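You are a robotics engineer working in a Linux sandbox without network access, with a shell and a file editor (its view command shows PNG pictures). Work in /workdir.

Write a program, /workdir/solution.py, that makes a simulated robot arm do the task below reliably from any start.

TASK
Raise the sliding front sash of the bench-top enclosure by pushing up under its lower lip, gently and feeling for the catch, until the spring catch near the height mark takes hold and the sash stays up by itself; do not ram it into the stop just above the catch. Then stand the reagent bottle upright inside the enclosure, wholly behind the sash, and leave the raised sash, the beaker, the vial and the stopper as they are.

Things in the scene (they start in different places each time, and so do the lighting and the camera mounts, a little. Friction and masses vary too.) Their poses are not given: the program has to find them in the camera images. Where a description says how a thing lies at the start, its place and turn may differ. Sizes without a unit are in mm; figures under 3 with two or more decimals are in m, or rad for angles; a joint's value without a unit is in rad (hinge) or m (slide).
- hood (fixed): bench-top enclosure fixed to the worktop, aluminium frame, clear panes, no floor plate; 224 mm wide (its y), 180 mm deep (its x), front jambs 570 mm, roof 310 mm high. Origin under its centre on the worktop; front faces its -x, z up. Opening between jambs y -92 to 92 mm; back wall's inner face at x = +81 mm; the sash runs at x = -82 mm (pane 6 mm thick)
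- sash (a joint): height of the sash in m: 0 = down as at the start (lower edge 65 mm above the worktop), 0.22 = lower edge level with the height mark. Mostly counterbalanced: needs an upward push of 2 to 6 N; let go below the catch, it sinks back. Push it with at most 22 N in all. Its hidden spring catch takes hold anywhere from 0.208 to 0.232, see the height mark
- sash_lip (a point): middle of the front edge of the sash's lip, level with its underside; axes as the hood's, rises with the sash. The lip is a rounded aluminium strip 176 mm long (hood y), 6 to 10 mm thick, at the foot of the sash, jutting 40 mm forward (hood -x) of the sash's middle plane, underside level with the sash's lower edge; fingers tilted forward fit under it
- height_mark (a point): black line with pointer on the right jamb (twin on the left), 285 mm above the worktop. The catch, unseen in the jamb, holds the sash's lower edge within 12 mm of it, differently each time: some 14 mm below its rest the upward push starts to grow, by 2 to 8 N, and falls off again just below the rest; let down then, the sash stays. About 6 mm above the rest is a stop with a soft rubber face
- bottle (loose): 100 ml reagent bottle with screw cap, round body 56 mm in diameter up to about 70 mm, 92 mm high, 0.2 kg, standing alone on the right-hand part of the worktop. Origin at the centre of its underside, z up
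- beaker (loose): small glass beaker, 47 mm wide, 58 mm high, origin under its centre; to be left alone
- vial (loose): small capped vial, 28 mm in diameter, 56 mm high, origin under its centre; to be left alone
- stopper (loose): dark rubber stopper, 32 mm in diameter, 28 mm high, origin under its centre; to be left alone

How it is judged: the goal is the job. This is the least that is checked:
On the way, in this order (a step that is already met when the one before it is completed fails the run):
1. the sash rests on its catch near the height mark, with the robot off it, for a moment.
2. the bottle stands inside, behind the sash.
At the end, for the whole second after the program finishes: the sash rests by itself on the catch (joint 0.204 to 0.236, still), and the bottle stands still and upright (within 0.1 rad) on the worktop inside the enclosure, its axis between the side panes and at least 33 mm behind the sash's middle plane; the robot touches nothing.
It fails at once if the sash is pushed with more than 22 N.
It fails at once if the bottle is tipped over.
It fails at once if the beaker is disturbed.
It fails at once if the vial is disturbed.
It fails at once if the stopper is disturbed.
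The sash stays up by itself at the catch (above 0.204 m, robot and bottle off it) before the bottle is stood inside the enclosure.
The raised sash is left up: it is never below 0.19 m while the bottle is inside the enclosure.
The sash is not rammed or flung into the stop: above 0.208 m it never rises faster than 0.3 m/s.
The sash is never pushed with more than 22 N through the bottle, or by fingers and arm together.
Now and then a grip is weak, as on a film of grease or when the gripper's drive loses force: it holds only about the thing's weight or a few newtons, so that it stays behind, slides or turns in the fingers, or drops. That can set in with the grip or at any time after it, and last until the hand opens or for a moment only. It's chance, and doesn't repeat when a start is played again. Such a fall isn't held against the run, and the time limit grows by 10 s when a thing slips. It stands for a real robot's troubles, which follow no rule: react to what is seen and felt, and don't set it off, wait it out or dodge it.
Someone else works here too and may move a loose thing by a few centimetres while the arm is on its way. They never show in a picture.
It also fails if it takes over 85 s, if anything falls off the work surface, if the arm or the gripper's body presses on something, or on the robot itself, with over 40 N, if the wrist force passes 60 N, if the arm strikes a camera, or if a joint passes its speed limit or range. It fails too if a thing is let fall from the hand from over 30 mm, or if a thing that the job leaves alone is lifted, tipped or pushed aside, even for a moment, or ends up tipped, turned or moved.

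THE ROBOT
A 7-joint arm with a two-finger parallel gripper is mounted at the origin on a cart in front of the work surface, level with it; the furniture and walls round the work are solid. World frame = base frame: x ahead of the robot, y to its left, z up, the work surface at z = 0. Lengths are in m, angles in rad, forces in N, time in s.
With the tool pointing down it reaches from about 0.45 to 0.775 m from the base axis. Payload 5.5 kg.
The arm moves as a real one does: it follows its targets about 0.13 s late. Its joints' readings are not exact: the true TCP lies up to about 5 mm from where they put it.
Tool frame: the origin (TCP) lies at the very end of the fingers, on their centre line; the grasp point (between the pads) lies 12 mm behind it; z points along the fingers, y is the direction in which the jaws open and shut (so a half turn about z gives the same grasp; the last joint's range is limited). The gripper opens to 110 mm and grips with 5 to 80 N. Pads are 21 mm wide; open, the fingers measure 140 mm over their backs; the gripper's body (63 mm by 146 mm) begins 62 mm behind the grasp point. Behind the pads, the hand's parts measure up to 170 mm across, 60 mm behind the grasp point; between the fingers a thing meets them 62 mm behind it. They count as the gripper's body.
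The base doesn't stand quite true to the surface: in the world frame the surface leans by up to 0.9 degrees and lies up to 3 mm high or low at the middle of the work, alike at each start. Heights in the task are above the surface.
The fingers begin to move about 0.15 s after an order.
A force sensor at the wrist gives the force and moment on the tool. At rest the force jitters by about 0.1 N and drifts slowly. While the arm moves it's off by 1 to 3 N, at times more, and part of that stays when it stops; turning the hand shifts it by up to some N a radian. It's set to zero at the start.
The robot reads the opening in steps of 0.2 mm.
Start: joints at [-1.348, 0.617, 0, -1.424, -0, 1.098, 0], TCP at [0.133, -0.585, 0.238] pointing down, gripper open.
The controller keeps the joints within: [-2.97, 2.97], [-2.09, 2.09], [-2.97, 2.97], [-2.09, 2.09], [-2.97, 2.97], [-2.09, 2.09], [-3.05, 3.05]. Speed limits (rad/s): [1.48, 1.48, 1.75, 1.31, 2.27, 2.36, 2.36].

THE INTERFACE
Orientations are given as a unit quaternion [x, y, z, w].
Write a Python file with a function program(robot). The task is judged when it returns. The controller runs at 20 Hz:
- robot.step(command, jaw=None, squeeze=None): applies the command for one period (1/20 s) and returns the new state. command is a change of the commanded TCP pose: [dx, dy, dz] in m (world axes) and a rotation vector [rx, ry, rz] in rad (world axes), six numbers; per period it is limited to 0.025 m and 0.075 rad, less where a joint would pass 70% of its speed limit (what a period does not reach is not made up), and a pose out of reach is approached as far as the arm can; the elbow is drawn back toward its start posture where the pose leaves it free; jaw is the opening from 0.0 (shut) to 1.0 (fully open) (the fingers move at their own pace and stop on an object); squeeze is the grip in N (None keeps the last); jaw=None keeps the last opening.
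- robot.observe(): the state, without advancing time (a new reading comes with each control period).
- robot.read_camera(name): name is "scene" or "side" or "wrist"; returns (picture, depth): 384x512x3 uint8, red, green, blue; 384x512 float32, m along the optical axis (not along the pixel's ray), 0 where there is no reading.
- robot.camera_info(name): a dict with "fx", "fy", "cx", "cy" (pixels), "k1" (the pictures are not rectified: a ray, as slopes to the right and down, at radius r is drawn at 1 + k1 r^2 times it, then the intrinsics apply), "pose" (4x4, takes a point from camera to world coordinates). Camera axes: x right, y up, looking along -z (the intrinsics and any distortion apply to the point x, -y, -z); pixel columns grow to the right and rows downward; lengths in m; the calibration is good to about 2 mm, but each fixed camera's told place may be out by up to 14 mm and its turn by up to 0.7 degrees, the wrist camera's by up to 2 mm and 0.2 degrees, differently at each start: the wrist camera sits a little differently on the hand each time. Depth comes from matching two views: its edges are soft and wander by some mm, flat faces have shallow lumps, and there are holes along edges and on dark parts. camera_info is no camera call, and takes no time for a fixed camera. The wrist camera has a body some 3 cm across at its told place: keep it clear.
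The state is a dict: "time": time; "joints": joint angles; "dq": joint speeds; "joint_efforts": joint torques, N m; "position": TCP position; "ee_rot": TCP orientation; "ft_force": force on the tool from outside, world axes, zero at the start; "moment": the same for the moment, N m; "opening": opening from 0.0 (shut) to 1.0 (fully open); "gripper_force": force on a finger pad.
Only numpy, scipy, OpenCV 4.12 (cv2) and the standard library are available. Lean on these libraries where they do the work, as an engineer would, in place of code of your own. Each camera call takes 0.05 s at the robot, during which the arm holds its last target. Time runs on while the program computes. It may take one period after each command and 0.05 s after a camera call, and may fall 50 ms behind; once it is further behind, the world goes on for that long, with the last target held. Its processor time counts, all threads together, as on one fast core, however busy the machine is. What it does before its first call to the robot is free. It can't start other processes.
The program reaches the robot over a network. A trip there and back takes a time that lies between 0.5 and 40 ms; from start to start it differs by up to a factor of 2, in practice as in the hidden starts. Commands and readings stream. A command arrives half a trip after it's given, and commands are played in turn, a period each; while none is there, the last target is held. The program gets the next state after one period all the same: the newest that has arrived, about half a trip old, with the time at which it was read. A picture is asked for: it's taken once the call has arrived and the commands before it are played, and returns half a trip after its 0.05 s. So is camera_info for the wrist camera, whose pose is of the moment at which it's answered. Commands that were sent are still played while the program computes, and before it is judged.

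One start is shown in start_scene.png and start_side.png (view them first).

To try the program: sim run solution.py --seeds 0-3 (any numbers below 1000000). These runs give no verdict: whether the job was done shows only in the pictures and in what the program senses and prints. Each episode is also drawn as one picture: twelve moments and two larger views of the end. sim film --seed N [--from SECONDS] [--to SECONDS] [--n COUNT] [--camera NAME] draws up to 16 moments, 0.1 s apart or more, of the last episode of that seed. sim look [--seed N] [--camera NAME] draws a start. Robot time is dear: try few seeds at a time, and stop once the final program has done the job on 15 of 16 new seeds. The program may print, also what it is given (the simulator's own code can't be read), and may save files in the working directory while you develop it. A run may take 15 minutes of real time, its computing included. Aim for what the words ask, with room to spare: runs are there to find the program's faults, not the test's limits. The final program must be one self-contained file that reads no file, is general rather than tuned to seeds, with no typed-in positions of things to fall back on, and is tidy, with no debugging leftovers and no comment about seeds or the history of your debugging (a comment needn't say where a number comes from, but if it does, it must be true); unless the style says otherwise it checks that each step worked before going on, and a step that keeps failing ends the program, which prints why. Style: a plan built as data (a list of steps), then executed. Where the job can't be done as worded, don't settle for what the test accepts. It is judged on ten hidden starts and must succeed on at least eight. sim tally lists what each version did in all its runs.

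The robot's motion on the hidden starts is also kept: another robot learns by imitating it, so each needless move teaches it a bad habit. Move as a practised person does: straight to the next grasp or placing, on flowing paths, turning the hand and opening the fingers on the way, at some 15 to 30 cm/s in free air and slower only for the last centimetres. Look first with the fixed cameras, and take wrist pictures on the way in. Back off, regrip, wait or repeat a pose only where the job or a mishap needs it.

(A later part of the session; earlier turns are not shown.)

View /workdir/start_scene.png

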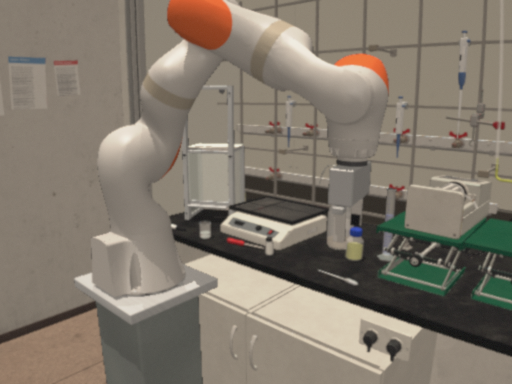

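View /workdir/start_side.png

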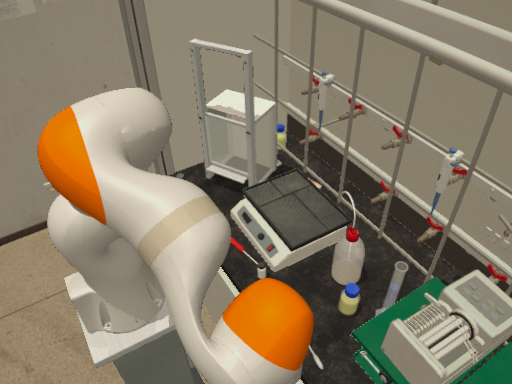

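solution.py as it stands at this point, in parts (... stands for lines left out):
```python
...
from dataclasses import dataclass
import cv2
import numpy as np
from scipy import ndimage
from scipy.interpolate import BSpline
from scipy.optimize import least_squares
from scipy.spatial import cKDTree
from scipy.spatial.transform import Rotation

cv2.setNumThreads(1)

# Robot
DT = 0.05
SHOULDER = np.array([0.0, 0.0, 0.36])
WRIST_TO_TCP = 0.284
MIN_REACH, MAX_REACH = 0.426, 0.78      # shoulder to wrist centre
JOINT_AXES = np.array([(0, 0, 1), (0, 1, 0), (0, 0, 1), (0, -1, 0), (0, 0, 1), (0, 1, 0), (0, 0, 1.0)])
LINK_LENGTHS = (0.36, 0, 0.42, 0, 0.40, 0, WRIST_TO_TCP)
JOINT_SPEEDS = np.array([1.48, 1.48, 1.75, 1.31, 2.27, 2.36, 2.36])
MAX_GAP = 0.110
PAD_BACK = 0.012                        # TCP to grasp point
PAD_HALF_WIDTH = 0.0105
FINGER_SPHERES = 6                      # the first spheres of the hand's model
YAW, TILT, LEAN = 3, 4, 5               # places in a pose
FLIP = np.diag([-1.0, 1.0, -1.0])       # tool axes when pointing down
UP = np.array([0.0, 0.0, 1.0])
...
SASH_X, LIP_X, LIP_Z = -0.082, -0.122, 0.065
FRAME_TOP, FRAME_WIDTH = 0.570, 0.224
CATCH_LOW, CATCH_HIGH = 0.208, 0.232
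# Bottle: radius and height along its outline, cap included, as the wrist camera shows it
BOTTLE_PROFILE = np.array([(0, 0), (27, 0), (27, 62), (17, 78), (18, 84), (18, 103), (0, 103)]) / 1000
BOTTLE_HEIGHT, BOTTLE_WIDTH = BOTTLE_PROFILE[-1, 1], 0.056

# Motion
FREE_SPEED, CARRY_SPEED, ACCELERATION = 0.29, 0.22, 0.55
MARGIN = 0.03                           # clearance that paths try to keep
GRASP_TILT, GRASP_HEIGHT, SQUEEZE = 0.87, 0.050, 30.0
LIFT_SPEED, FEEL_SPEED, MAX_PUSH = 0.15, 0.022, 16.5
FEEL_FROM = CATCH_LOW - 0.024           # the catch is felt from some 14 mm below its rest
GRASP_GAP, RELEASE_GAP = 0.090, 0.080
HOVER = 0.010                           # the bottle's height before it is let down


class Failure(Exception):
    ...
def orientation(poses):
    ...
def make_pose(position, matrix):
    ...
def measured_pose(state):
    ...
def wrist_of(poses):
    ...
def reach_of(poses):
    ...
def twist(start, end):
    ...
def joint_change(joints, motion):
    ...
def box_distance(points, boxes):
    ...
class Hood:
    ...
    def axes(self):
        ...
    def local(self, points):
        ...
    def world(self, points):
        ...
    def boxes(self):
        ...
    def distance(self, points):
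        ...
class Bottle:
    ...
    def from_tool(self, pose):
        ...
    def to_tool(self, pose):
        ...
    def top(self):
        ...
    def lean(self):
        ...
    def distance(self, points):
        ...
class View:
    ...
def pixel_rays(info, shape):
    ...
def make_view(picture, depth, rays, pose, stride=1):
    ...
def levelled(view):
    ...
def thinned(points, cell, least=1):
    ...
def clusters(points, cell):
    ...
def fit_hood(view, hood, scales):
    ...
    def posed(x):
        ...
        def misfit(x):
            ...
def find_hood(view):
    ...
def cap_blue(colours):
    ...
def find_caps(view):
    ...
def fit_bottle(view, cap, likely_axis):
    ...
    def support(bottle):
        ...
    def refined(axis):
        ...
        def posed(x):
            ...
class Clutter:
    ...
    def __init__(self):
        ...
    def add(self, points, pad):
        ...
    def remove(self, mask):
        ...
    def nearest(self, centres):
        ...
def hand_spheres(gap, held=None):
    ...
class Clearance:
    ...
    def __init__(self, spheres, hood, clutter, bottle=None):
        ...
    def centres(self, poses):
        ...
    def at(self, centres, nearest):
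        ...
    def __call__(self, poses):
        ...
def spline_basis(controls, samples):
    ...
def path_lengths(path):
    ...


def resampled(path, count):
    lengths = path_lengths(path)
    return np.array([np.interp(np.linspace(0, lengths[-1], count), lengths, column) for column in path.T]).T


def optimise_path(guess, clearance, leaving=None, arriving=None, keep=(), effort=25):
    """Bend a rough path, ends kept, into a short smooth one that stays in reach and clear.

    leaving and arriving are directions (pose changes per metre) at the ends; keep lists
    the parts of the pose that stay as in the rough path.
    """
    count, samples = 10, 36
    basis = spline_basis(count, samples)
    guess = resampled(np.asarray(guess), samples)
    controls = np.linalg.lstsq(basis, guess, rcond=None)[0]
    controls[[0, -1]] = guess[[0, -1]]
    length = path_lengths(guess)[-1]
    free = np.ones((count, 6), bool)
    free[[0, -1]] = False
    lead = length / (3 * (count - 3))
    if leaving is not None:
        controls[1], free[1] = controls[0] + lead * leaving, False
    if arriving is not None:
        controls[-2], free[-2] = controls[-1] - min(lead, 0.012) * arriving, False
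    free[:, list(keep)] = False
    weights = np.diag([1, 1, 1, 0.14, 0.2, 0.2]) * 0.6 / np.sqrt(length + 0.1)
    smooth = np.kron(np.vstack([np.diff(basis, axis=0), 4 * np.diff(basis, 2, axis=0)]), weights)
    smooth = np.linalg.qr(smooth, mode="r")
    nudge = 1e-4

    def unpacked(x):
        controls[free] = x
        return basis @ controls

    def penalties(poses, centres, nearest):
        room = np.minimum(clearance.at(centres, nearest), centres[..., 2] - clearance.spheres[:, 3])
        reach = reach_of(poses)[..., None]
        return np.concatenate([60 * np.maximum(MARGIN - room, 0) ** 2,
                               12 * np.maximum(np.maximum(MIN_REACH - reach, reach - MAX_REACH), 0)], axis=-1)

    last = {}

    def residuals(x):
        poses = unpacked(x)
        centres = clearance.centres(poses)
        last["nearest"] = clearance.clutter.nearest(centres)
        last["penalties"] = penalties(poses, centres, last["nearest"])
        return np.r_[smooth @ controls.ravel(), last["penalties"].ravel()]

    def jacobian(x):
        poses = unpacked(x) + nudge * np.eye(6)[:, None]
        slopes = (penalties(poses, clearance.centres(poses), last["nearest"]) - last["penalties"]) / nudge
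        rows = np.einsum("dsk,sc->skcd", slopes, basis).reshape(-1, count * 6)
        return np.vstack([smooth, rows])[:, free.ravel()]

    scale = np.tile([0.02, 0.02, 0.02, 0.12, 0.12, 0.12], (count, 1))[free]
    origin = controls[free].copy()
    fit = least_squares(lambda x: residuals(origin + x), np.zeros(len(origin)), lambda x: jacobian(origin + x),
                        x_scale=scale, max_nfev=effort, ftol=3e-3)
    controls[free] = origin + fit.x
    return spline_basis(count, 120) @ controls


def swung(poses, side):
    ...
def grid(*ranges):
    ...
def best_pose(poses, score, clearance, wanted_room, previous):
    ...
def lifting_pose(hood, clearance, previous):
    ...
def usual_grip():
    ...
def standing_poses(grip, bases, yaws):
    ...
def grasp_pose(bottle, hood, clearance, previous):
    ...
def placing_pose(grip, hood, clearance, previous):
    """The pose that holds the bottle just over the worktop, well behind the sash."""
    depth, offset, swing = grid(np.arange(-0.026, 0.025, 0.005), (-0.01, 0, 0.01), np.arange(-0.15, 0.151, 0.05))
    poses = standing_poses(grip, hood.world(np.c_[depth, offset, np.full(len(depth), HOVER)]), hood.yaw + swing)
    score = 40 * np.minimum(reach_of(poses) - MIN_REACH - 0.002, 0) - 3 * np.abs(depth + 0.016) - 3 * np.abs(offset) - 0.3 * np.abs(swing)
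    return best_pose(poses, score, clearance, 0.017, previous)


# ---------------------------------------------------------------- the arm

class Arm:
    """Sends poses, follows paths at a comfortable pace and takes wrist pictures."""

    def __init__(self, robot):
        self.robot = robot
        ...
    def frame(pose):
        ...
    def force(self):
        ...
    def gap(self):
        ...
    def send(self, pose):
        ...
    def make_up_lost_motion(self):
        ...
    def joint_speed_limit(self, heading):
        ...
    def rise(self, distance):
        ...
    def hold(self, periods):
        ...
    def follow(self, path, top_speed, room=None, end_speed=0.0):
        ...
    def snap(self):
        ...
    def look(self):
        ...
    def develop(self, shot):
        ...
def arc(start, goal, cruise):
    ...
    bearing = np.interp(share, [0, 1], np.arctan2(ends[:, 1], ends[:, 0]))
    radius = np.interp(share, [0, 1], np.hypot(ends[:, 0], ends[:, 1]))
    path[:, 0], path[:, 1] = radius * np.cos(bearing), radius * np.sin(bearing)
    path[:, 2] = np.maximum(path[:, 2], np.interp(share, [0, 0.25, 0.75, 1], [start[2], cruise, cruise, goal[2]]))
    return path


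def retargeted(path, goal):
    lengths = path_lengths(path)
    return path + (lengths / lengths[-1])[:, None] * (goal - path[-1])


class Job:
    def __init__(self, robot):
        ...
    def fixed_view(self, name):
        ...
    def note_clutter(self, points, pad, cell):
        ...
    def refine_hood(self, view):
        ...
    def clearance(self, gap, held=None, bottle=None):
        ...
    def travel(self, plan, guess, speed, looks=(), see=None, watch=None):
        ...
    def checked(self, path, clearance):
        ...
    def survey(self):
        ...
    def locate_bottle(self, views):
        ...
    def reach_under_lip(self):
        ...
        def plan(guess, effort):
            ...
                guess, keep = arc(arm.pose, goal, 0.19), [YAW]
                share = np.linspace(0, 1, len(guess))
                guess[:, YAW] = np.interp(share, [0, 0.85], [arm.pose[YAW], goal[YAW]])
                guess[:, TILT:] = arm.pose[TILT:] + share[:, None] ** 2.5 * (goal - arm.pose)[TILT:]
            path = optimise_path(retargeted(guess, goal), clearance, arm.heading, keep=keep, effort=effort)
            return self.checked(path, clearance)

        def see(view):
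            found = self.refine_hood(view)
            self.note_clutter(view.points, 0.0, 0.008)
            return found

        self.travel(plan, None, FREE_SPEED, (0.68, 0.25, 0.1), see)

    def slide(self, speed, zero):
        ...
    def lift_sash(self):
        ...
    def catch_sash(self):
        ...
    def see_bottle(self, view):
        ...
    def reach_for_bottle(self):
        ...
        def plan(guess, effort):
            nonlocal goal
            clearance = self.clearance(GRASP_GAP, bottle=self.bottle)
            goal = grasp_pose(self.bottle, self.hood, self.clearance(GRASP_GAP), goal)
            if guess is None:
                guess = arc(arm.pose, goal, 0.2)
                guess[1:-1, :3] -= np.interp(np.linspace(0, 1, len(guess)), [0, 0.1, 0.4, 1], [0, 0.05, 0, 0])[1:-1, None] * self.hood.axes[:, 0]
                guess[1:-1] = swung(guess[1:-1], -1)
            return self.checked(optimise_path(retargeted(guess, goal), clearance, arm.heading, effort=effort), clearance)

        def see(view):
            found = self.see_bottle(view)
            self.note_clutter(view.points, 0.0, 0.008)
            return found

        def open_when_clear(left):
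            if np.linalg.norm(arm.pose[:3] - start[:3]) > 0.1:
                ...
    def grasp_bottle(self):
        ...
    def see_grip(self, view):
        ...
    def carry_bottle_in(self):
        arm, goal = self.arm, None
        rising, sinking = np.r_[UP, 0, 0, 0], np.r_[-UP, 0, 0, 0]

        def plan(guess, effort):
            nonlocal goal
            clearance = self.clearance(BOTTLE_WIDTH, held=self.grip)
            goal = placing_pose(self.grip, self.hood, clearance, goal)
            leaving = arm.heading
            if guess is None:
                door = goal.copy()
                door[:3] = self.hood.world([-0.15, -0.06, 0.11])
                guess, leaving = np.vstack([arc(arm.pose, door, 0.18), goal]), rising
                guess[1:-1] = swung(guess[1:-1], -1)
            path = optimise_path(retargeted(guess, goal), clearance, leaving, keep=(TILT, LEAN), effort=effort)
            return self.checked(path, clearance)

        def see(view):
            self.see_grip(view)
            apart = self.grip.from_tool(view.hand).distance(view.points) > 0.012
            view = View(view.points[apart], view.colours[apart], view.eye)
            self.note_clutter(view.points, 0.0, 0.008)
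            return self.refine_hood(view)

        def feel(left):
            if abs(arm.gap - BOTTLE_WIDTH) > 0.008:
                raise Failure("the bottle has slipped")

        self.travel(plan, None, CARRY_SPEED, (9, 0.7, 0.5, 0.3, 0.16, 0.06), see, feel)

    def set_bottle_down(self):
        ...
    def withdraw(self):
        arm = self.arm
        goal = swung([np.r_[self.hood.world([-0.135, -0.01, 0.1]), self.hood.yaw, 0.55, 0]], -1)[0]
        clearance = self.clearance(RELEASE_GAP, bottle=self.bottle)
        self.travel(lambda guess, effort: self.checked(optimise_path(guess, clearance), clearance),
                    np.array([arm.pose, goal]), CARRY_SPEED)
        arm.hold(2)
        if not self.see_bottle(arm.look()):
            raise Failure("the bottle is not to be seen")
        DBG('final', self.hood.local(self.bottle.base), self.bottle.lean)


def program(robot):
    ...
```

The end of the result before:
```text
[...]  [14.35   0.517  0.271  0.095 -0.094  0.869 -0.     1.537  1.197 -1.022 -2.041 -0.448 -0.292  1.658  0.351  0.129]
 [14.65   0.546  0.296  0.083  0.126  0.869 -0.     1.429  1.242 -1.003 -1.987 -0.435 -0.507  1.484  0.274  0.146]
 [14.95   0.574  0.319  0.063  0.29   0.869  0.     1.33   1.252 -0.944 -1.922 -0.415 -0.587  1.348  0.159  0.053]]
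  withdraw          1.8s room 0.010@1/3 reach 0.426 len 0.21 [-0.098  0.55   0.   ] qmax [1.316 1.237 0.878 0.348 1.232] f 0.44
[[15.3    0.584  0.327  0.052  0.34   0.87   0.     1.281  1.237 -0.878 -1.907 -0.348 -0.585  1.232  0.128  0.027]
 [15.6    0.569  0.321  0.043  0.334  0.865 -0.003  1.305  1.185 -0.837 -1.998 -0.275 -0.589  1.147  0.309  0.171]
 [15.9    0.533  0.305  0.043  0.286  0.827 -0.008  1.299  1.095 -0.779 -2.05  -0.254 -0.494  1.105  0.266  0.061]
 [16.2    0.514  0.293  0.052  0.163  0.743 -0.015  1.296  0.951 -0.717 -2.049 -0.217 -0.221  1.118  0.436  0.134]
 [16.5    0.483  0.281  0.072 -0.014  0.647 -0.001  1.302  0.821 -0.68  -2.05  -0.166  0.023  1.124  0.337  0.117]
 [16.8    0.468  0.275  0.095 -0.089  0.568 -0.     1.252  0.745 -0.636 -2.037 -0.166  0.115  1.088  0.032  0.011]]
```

```bash
cd /workdir; python3 - <<'E'
s=open('base.py').read()
s=s.replace("MIN_REACH, MAX_REACH = 0.426","MIN_REACH, MAX_REACH = 0.423")
a=s.index('    def penalties('); b=s.index('    last = {}')
s=s[:a]+'''    # The ends may lie in tight or low places: what is asked for grows with the distance from them.
    def eased(wanted, ends, slope):
        along = np.linspace(0, length, samples)[:, None]
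        return np.minimum(wanted, np.minimum(ends[0] + slope * along, ends[1] + slope * (length - along)))

    margin = eased(MARGIN, clearance(guess[[0, -1]]), 0.25)
    floor = eased(SAFE_HEIGHT + clearance.spheres[:, 3], clearance.centres(guess[[0, -1]])[..., 2], 0.4)

    def penalties(poses, centres, nearest):
        lack = np.maximum(margin - clearance.at(centres, nearest), 0)
        reach = reach_of(poses)[..., None]
        return np.concatenate([lack * (0.5 + 3 * lack / np.maximum(margin, 0.01)),
                               0.5 * np.maximum(floor - centres[..., 2], 0).max(-1, keepdims=True),
                               12 * np.maximum(np.maximum(MIN_REACH - reach, reach - MAX_REACH), 0)], axis=-1)

'''+s[b:]
s=s.replace('''GRASP_TILT, GRASP''','''SAFE_HEIGHT = 0.085                     # above the loose things, wherever they may have been put
GRASP_TILT, GRASP''',1)
s=s.replace("leaving=None, arriving=None, keep","leaving=None, keep").replace('''    if arriving is not None:
        controls[-2], free[-2] = controls[-1] - min(lead, 0.012) * arriving, False
''','').replace('''leaving and arriving are directions (pose changes per metre) at the ends; keep lists
    the parts''','''leaving is the direction (pose change per metre) at the start; keep lists
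    the parts''')
s=s.replace('''# ---------------------------------------------------------------- the arm''','''def parking_pose(start, hood, clearance):
    """A pose with the fingers just outside the enclosure, turned as little as may be from the start."""
    offset, height, swing, tilt = grid((-0.03, 0, 0.03), (0.07, 0.09), np.arange(-1, 1.01, 0.1), (0.55, 0.65, 0.75, 0.85))
    points = hood.world(np.c_[np.full(len(tilt), LIP_X + 0.007), offset, height])
    poses = np.c_[points, start[YAW] + swing, tilt, np.zeros(len(tilt))]
    return best_pose(poses, 40 * np.minimum(reach_of(poses) - MIN_REACH, 0), clearance, 0.022, start)


# ---------------------------------------------------------------- the arm''')
open('base.py','w').write(s)
s=open('job.py').read()
s=s.replace('''        goal = swung([np.r_[self.hood.world([-0.135, -0.01, 0.1]), self.hood.yaw, 0.55, 0]], -1)[0]
        clearance = self.clearance(RELEASE_GAP, bottle=self.bottle)
''','''        clearance = self.clearance(RELEASE_GAP, bottle=self.bottle)
        goal = parking_pose(arm.pose, self.hood, clearance)
''')
s=s.replace('''                guess[1:-1] = swung(guess[1:-1], -1)
            return self.checked(optimise''','''                if side_of(goal) < 0:
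                    guess[1:-1] = swung(guess[1:-1], -1)
                else:
                    guess[:, TILT:] *= np.interp(np.linspace(0, 1, len(guess)), [0, 0.3, 0.5, 1], [1, 0.3, 0.3, 1])[:, None]
            return self.checked(optimise''')
a=s.index('            leaving = arm.heading'); b=s.index('        def see(view):\n            self.see_grip')
s=s[:a]+'''            if guess is not None:
                path = optimise_path(retargeted(guess, goal), clearance, arm.heading, (TILT, LEAN), effort)
                return self.checked(path, clearance)
            paths = []
            for side in (side_of(arm.pose), -side_of(arm.pose)):
                door = np.r_[self.hood.world([-0.15, 0.02 * side - 0.03, 0.11]), goal[3:]]
                guess = np.vstack([arc(arm.pose, door, 0.18), goal])
                if side == side_of(arm.pose):
                    guess[1:-1] = swung(guess[1:-1], side)
                else:
                    guess[:-1, YAW] = np.linspace(arm.pose[YAW], swung([door], side)[0, YAW], len(guess) - 1)
                paths.append(optimise_path(guess, clearance, rising, (TILT, LEAN), effort))
                room = clearance(paths[-1]).min(1)
                if room.min() > min(0.01, room[0] - 0.001, room[-1] - 0.001):
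                    break
            return self.checked(max(paths, key=lambda path: clearance(path).min()), clearance)

'''+s[b:]
s=s.replace("rising, sinking = np.r_[UP, 0, 0, 0], np.r_[-UP, 0, 0, 0]","rising = np.r_[UP, 0, 0, 0]")
s=s.replace('''def retargeted(''','''def side_of(pose):
    """+1 if the hand points to the left of straight out from the base, else -1."""
    return 1 if pose[YAW] > np.arctan2(pose[1], pose[0]) else -1


def retargeted(''')
open('job.py','w').write(s)
E
cat base.py job.py > solution.py; OMP_NUM_THREADS=1 python3 fake.py | cut -c1-150
```

```text
seed 0 [0.591 0.329 0.001] 0.3424119862672919 [ 0.43  -0.289  0.   ]
  reach_under_lip   4.9s room 0.003@119/1 reach 0.423 len 1.07 [0.342 0.64  0.07 ] qmax [1.347 0.952 0.582 0.479 0.826] f 0.61
  reach_for_bottle  3.4s room 0.006@0/1 reach 0.423 len 0.73 [-1.891  0.87   0.   ] qmax [1.593 1.281 1.028 0.166 1.816] f 0.47
  carry_bottle_in   4.5s room 0.015@115/8 reach 0.423 len 0.86 [0.342 0.87  0.   ] qmax [1.618 1.276 1.059 0.411 1.844] f 0.39
  withdraw          1.5s room 0.009@3/0 reach 0.423 len 0.14 [0.342 0.55  0.   ] qmax [1.275 1.23  0.87  0.612 1.219] f 0.58
seed 1 [0.616 0.329 0.   ] 0.3745894966177937 [ 0.469 -0.266  0.   ]
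  reach_under_lip   4.5s room 0.004@119/1 reach 0.422 len 1.05 [0.375 0.612 0.   ] qmax [1.347 0.844 0.382 0.293 0.332] f 0.60
  reach_for_bottle  4.0s room 0.008@0/4 reach 0.426 len 0.69 [0.284 0.87  0.   ] qmax [1.635 1.273 0.94  0.342 1.632] f 0.58
  carry_bottle_in   4.9s room 0.014@115/11 reach 0.423 len 0.92 [0.375 0.87  0.   ] qmax [1.638 1.27  1.13  0.544 1.629] f 0.41
  withdraw          1.3s room 0.009@2/0 reach 0.423 len 0.13 [0.375 0.65  0.   ] qmax [0.443 1.072 0.578 0.758 0.792] f 0.45
seed 2 [0.578 0.321 0.002] 0.5346732467632259 [ 0.521 -0.361  0.   ]
  reach_under_lip   4.8s room 0.004@119/1 reach 0.423 len 1.09 [0.535 0.752 0.56 ] qmax [1.346 1.016 0.406 1.654 2.439] f 0.64
  reach_for_bottle  3.6s room -0.009@0/3 reach 0.423 len 0.75 [-1.056  0.87   0.   ] qmax [1.356 1.293 1.025 1.237 1.766] f 0.46
  carry_bottle_in   5.2s room 0.013@115/8 reach 0.422 len 0.98 [0.535 0.87  0.   ] qmax [1.606 1.28  1.125 0.444 1.738] f 0.43
  withdraw          2.2s room 0.009@3/0 reach 0.423 len 0.30 [1.335 0.85  0.   ] qmax [1.085 1.116 0.72  1.389 0.909] f 0.45
seed 3 [0.602 0.357 0.001] 0.6669558772304384 [ 0.506 -0.325  0.   ]
  reach_under_lip   4.4s room 0.004@119/1 reach 0.422 len 1.06 [0.667 0.612 0.   ] qmax [1.346 0.835 0.35  0.307 0.145] f 0.53
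  reach_for_bottle  4.0s room 0.008@0/1 reach 0.423 len 0.82 [-1.27  0.87  0.  ] qmax [1.079 1.268 0.926 0.244 1.275] f 0.57
  carry_bottle_in   4.9s room 0.014@115/8 reach 0.423 len 0.93 [0.667 0.87  0.   ] qmax [1.51  1.265 1.093 0.544 1.278] f 0.37
  withdraw          1.3s room 0.009@3/3 reach 0.423 len 0.13 [0.667 0.65  0.   ] qmax [0.858 1.036 0.484 0.743 0.694] f 0.49
seed 4 [0.603 0.338 0.001] 0.37273754403438847 [ 0.451 -0.314  0.   ]
  reach_under_lip   4.9s room 0.004@119/4 reach 0.422 len 1.11 [0.373 0.612 0.   ] qmax [1.346 0.851 0.377 0.23  0.336] f 0.59
  reach_for_bottle  3.6s room 0.008@0/4 reach 0.423 len 0.77 [-1.509  0.87   0.   ] qmax [1.461 1.295 1.018 0.188 1.469] f 0.52
  carry_bottle_in   4.6s room 0.015@115/8 reach 0.423 len 0.89 [0.373 0.87  0.   ] qmax [1.633 1.292 1.116 0.348 1.551] f 0.36
  withdraw          1.4s room 0.009@3/0 reach 0.422 len 0.13 [0.373 0.65  0.   ] qmax [1.172 1.159 0.755 0.404 1.031] f 0.49
seed 5 [0.608 0.358 0.001] 0.44485533173244 [ 0.422 -0.275  0.   ]
  reach_under_lip   4.7s room 0.003@119/1 reach 0.423 len 1.08 [0.445 0.64  0.   ] qmax [1.346 0.852 0.323 0.364 0.369] f 0.61
  reach_for_bottle  3.9s room 0.008@0/1 reach 0.423 len 0.80 [-1.927  0.87   0.   ] qmax [1.445 1.289 1.114 0.175 1.818] f 0.54
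  carry_bottle_in   4.4s room 0.013@0/19 reach 0.423 len 0.84 [0.445 0.87  0.   ] qmax [1.567 1.284 1.056 0.452 1.825] f 0.40
  withdraw          1.2s room 0.009@2/0 reach 0.423 len 0.13 [0.445 0.65  0.   ] qmax [1.197 1.192 0.795 0.494 1.111] f 0.54
seed 6 [0.555 0.323 0.002] 0.45552689282820374 [ 0.461 -0.387  0.   ]
  reach_under_lip   4.9s room 0.003@119/1 reach 0.423 len 1.12 [0.456 0.668 0.42 ] qmax [1.573 1.081 0.711 1.408 2.307] f 0.64
  reach_for_bottle  3.9s room -0.002@0/3 reach 0.423 len 0.85 [-1.599  0.87   0.   ] qmax [1.463 1.288 0.915 0.932 1.586] f 0.56
  carry_bottle_in   5.3s room 0.013@116/8 reach 0.422 len 0.99 [ 0.456  0.87  -0.   ] qmax [1.646 1.299 1.1   0.381 1.841] f 0.39
  withdraw          2.2s room 0.009@3/3 reach 0.423 len 0.31 [-0.344  0.85   0.   ] qmax [1.654 1.185 0.955 0.376 1.432] f 0.54
seed 7 [0.596 0.373 0.001] 0.4178430340389535 [ 0.506 -0.325  0.   ]
  reach_under_lip   4.8s room 0.003@119/1 reach 0.422 len 1.09 [0.418 0.64  0.   ] qmax [1.346 0.875 0.352 0.466 0.567] f 0.61
  reach_for_bottle  3.8s room 0.008@0/1 reach 0.423 len 0.81 [-1.12  0.87  0.  ] qmax [1.411 1.204 0.916 0.206 1.037] f 0.57
  carry_bottle_in   4.7s room 0.015@115/8 reach 0.423 len 0.89 [0.418 0.87  0.   ] qmax [1.641 1.201 1.13  0.283 1.309] f 0.40
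  withdraw          1.4s room 0.009@2/3 reach 0.423 len 0.13 [0.318 0.75  0.   ] qmax [1.299 1.118 0.669 0.237 0.899] f 0.40
seed 8 [0.587 0.35  0.   ] 0.6097695200984019 [ 0.418 -0.311  0.   ]
  reach_under_lip   4.3s room 0.004@119/1 reach 0.422 len 1.03 [0.61  0.556 0.   ] qmax [1.347 0.816 0.384 0.287 0.151] f 0.56
  reach_for_bottle  4.0s room 0.008@0/5 reach 0.423 len 0.84 [-1.789  0.87   0.   ] qmax [1.067 1.248 0.991 0.395 1.839] f 0.57
  carry_bottle_in   4.9s room 0.014@115/8 reach 0.423 len 0.95 [0.61 0.87 0.  ] qmax [1.572 1.245 1.063 0.508 1.839] f 0.37
  withdraw          1.4s room 0.010@1/3 reach 0.423 len 0.14 [0.61 0.55 0.  ] qmax [1.075 1.131 0.715 0.841 0.928] f 0.47
seed 9 [ 0.611  0.342 -0.   ] 0.6210717301763689 [ 0.394 -0.263  0.   ]
  reach_under_lip   4.4s room 0.004@119/1 reach 0.423 len 1.01 [0.621 0.612 0.07 ] qmax [1.347 0.849 0.296 0.653 0.527] f 0.63
  reach_for_bottle  3.9s room 0.007@0/1 reach 0.423 len 0.82 [-2.038  0.87  -0.   ] qmax [1.208 1.23  1.041 0.362 1.979] f 0.57
  carry_bottle_in   4.6s room 0.015@115/8 reach 0.422 len 0.88 [0.621 0.87  0.   ] qmax [1.528 1.225 1.046 0.571 1.983] f 0.40
  withdraw          1.4s room 0.009@2/0 reach 0.427 len 0.15 [0.621 0.55  0.   ] qmax [1.015 1.142 0.713 0.898 0.948] f 0.50
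seed 10 [ 0.588  0.349 -0.001] 0.3909050884735004 [ 0.401 -0.299  0.   ]
  reach_under_lip   5.0s room 0.004@119/1 reach 0.423 len 1.13 [0.391 0.612 0.   ] qmax [1.347 0.868 0.421 0.187 0.395] f 0.59
  reach_for_bottle  3.7s room 0.008@0/1 reach 0.423 len 0.82 [-1.591  0.87   0.   ] qmax [1.632 1.28  1.112 0.143 1.595] f 0.51
  carry_bottle_in   4.6s room 0.015@115/8 reach 0.423 len 0.88 [ 0.391  0.87  -0.   ] qmax [1.641 1.277 1.12  0.374 1.691] f 0.36
  withdraw          1.5s room 0.009@3/0 reach 0.423 len 0.15 [0.391 0.55  0.   ] qmax [1.244 1.196 0.808 0.529 1.113] f 0.52
seed 11 [0.533 0.337 0.003] 0.34990278225577254 [ 0.526 -0.364  0.   ]
  reach_under_lip   5.2s room 0.004@119/1 reach 0.422 len 1.22 [0.35 0.78 0.49] qmax [1.347 0.99  0.297 1.35  2.293] f 0.58
  reach_for_bottle  4.0s room -0.007@0/3 reach 0.423 len 0.87 [-0.556  0.87   0.   ] qmax [1.428 0.943 0.383 1.028 1.739] f 0.58
  carry_bottle_in   7.2s room 0.011@115/11 reach 0.422 len 1.35 [ 0.35  0.87 -0.  ] qmax [1.669 1.383 1.324 0.895 1.47 ] f 0.60
  withdraw          2.1s room 0.006@119/3 reach 0.423 len 0.27 [-0.15  0.85  0.  ] qmax [0.989 1.041 0.607 1.515 0.702] f 0.50
seed 0 [0.591 0.329 0.001] 0.3424119862672919 [ 0.43  -0.289  0.   ]
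  reach_under_lip   4.9s room 0.003@119/1 reach 0.423 len 1.07 [0.342 0.64  0.07 ] qmax [1.347 0.952 0.582 0.479 0.826] f 0.61
[[ 0.25   0.133 -0.585  0.237 -1.348  0.002  0.    -1.347  0.616  0.001 -1.427 -0.     1.097 -0.     0.043  0.027]
 [ 0.55   0.145 -0.575  0.235 -1.319  0.006 -0.    -1.305  0.58   0.021 -1.499 -0.012  1.051 -0.003  0.27   0.192]
 [ 0.85   0.192 -0.534  0.228 -1.207  0.023 -0.002 -1.209  0.519  0.066 -1.626 -0.036  0.964  0.001  0.314  0.29 ]
 [ 1.15   0.255 -0.477  0.219 -1.051  0.046 -0.004 -1.097  0.473  0.114 -1.732 -0.06   0.883  0.014  0.262  0.29 ]
 [ 1.45   0.314 -0.414  0.21  -0.888  0.07  -0.005 -0.975  0.443  0.161 -1.814 -0.084  0.81   0.032  0.282  0.29 ]
 [ 1.75   0.368 -0.346  0.2   -0.72   0.094 -0.006 -0.845  0.426  0.205 -1.879 -0.112  0.742  0.052  0.303  0.29 ]
 [ 2.05   0.413 -0.272  0.19  -0.544  0.116 -0.004 -0.703  0.42   0.241 -1.931 -0.145  0.68   0.077  0.334  0.29 ]
 [ 2.35   0.445 -0.193  0.178 -0.363  0.133  0.002 -0.544  0.425  0.266 -1.977 -0.189  0.622  0.113  0.376  0.29 ]
 [ 2.65   0.464 -0.109  0.163 -0.179  0.144  0.014 -0.363  0.439  0.271 -2.019 -0.248  0.56   0.167  0.434  0.29 ]
 [ 2.95   0.468 -0.024  0.144  0.005  0.153  0.033 -0.148  0.469  0.246 -2.052 -0.323  0.495  0.252  0.523  0.29 ]
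 [ 3.25   0.463  0.059  0.121  0.176  0.16   0.061  0.107  0.522  0.181 -2.058 -0.405  0.433  0.371  0.597  0.281]
 [ 3.55   0.456  0.137  0.095  0.3    0.187  0.087  0.373  0.585  0.06  -2.056 -0.466  0.329  0.525  0.597  0.22 ]
 [ 3.85   0.45   0.196  0.071  0.344  0.254  0.098  0.634  0.65  -0.115 -2.059 -0.474  0.188  0.673  0.571  0.155]
 [ 4.15   0.449  0.239  0.053  0.345  0.34   0.097  0.88   0.731 -0.301 -2.057 -0.408  0.044  0.767  0.543  0.139]
 [ 4.45   0.452  0.278  0.039  0.337  0.445  0.09   1.113  0.844 -0.475 -2.043 -0.268 -0.105  0.817  0.52   0.16 ]
 [ 4.75   0.461  0.32   0.031  0.337  0.577  0.077  1.254  0.938 -0.574 -2.022 -0.136 -0.211  0.822  0.121  0.055]
 [ 5.05   0.467  0.336  0.031  0.342  0.633  0.071  1.269  0.952 -0.582 -2.018 -0.095 -0.228  0.8    0.039  0.006]]
  reach_for_bottle  3.4s room 0.006@0/1 reach 0.423 len 0.73 [-1.891  0.87   0.   ] qmax [1.593 1.281 1.028 0.166 1.816] f 0.47
[[ 6.8    0.467  0.338  0.235  0.342  0.64   0.07   1.385  0.457 -0.729 -2.019 -0.164  0.217  0.632  0.087  0.026]
 [ 7.1    0.462  0.325  0.231  0.291  0.634  0.086  1.518  0.51  -0.871 -2.048 -0.161  0.27   0.77   0.357  0.165]
 [ 7.4    0.45   0.276  0.216  0.091  0.61   0.138  1.592  0.609 -0.991 -2.059 -0.114  0.411  0.964  0.241  0.236]
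 [ 7.7    0.447  0.208  0.2   -0.191  0.595  0.178  1.514  0.68  -1.022 -2.059 -0.061  0.505  1.1    0.259  0.255]
 [ 8.     0.453  0.133  0.187 -0.481  0.597  0.177  1.372  0.726 -1.027 -2.057 -0.017  0.551  1.199  0.351  0.265]
 [ 8.3    0.457  0.053  0.176 -0.769  0.607  0.154  1.204  0.77  -1.027 -2.059  0.02   0.564  1.286  0.401  0.29 ]
 [ 8.6    0.454 -0.032  0.163 -1.052  0.629  0.123  1.014  0.828 -1.018 -2.049  0.051  0.558  1.365  0.437  0.29 ]
 [ 8.9    0.447 -0.117  0.148 -1.328  0.669  0.086  0.823  0.922 -1.007 -2.006  0.08   0.557  1.462  0.447  0.29 ]
 [ 9.2    0.44  -0.2    0.125 -1.598  0.726  0.049  0.621  1.074 -0.972 -1.892  0.115  0.593  1.583  0.413  0.279]
 [ 9.5    0.435 -0.265  0.086 -1.817  0.8    0.024  0.508  1.223 -0.944 -1.782  0.119  0.632  1.712  0.264  0.16 ]
 [ 9.8    0.431 -0.286  0.068 -1.885  0.844  0.01   0.492  1.252 -0.927 -1.77   0.084  0.624  1.77   0.165  0.122]
 [10.1    0.428 -0.296  0.046 -1.892  0.866  0.002  0.476  1.281 -0.902 -1.763  0.054  0.595  1.816  0.048  0.015]]
  carry_bottle_in   4.5s room 0.015@115/8 reach 0.423 len 0.86 [0.342 0.87  0.   ] qmax [1.618 1.276 1.059 0.411 1.844] f 0.39
[[10.5    0.427 -0.297  0.042 -1.891  0.87   0.     0.475  1.276 -0.9   -1.764  0.048  0.596  1.819  0.062  0.027]
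 [10.8    0.428 -0.295  0.058 -1.881  0.87  -0.     0.508  1.191 -0.921 -1.808 -0.016  0.599  1.807  0.283  0.192]
 [11.1    0.439 -0.272  0.108 -1.766  0.87  -0.     0.641  1.06  -0.97  -1.91  -0.121  0.542  1.763  0.34   0.22 ]
 [11.4    0.458 -0.228  0.152 -1.568  0.87  -0.     0.8    0.956 -1.019 -1.992 -0.218  0.479  1.725  0.362  0.22 ]
 [11.7    0.478 -0.173  0.182 -1.369  0.87  -0.     0.957  0.891 -1.053 -2.04  -0.285  0.44   1.707  0.343  0.22 ]
 [12.     0.493 -0.11   0.193 -1.205  0.87  -0.     1.099  0.875 -1.057 -2.057 -0.311  0.433  1.72   0.303  0.22 ]
 [12.3    0.498 -0.045  0.191 -1.084  0.87   0.     1.229  0.88  -1.044 -2.058 -0.315  0.449  1.753  0.294  0.22 ]
 [12.6    0.493  0.021  0.185 -0.982  0.87  -0.     1.362  0.885 -1.029 -2.059 -0.317  0.474  1.79   0.297  0.22 ]
 [12.9    0.48   0.085  0.179 -0.873  0.87  -0.     1.485  0.901 -1.006 -2.058 -0.325  0.472  1.824  0.255  0.22 ]
 [13.2    0.468  0.148  0.164 -0.729  0.87  -0.     1.578  0.946 -0.977 -2.055 -0.346  0.398  1.844  0.176  0.22 ]
 [13.5    0.468  0.206  0.139 -0.529  0.871 -0.     1.618  1.024 -0.968 -2.055 -0.385  0.217  1.823  0.308  0.168]
 [13.8    0.487  0.245  0.115 -0.31   0.87  -0.001  1.602  1.12  -0.991 -2.059 -0.41  -0.034  1.752  0.378  0.143]
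 [14.1    0.513  0.271  0.093 -0.09   0.87  -0.     1.543  1.213 -1.011 -2.049 -0.399 -0.304  1.625  0.37   0.139]
 [14.4    0.543  0.295  0.072  0.13   0.869  0.     1.427  1.262 -0.99  -1.989 -0.397 -0.52   1.461  0.287  0.146]
 [14.7    0.572  0.318  0.058  0.29   0.869  0.     1.325  1.25  -0.936 -1.923 -0.403 -0.586  1.332  0.152  0.046]]
  withdraw          1.5s room 0.009@3/0 reach 0.423 len 0.14 [0.342 0.55  0.   ] qmax [1.275 1.23  0.87  0.612 1.219] f 0.58
[[15.05   0.584  0.326  0.052  0.34   0.87   0.     1.275  1.23  -0.87  -1.907 -0.345 -0.584  1.219  0.131  0.027]
 [15.35   0.569  0.323  0.046  0.362  0.86  -0.001  1.266  1.153 -0.825 -1.999 -0.345 -0.631  1.111  0.331  0.167]
 [15.65   0.53   0.314  0.054  0.413  0.8   -0.002  1.208  0.986 -0.733 -2.059 -0.478 -0.529  1.048  0.496  0.096]
 [15.95   0.503  0.308  0.068  0.404  0.659 -0.002  1.085  0.799 -0.546 -2.058 -0.611 -0.265  1.053  0.345  0.123]
 [16.25   0.478  0.315  0.071  0.356  0.569 -0.     1.046  0.757 -0.444 -2.039 -0.553 -0.136  1.014  0.1    0.013]]
```

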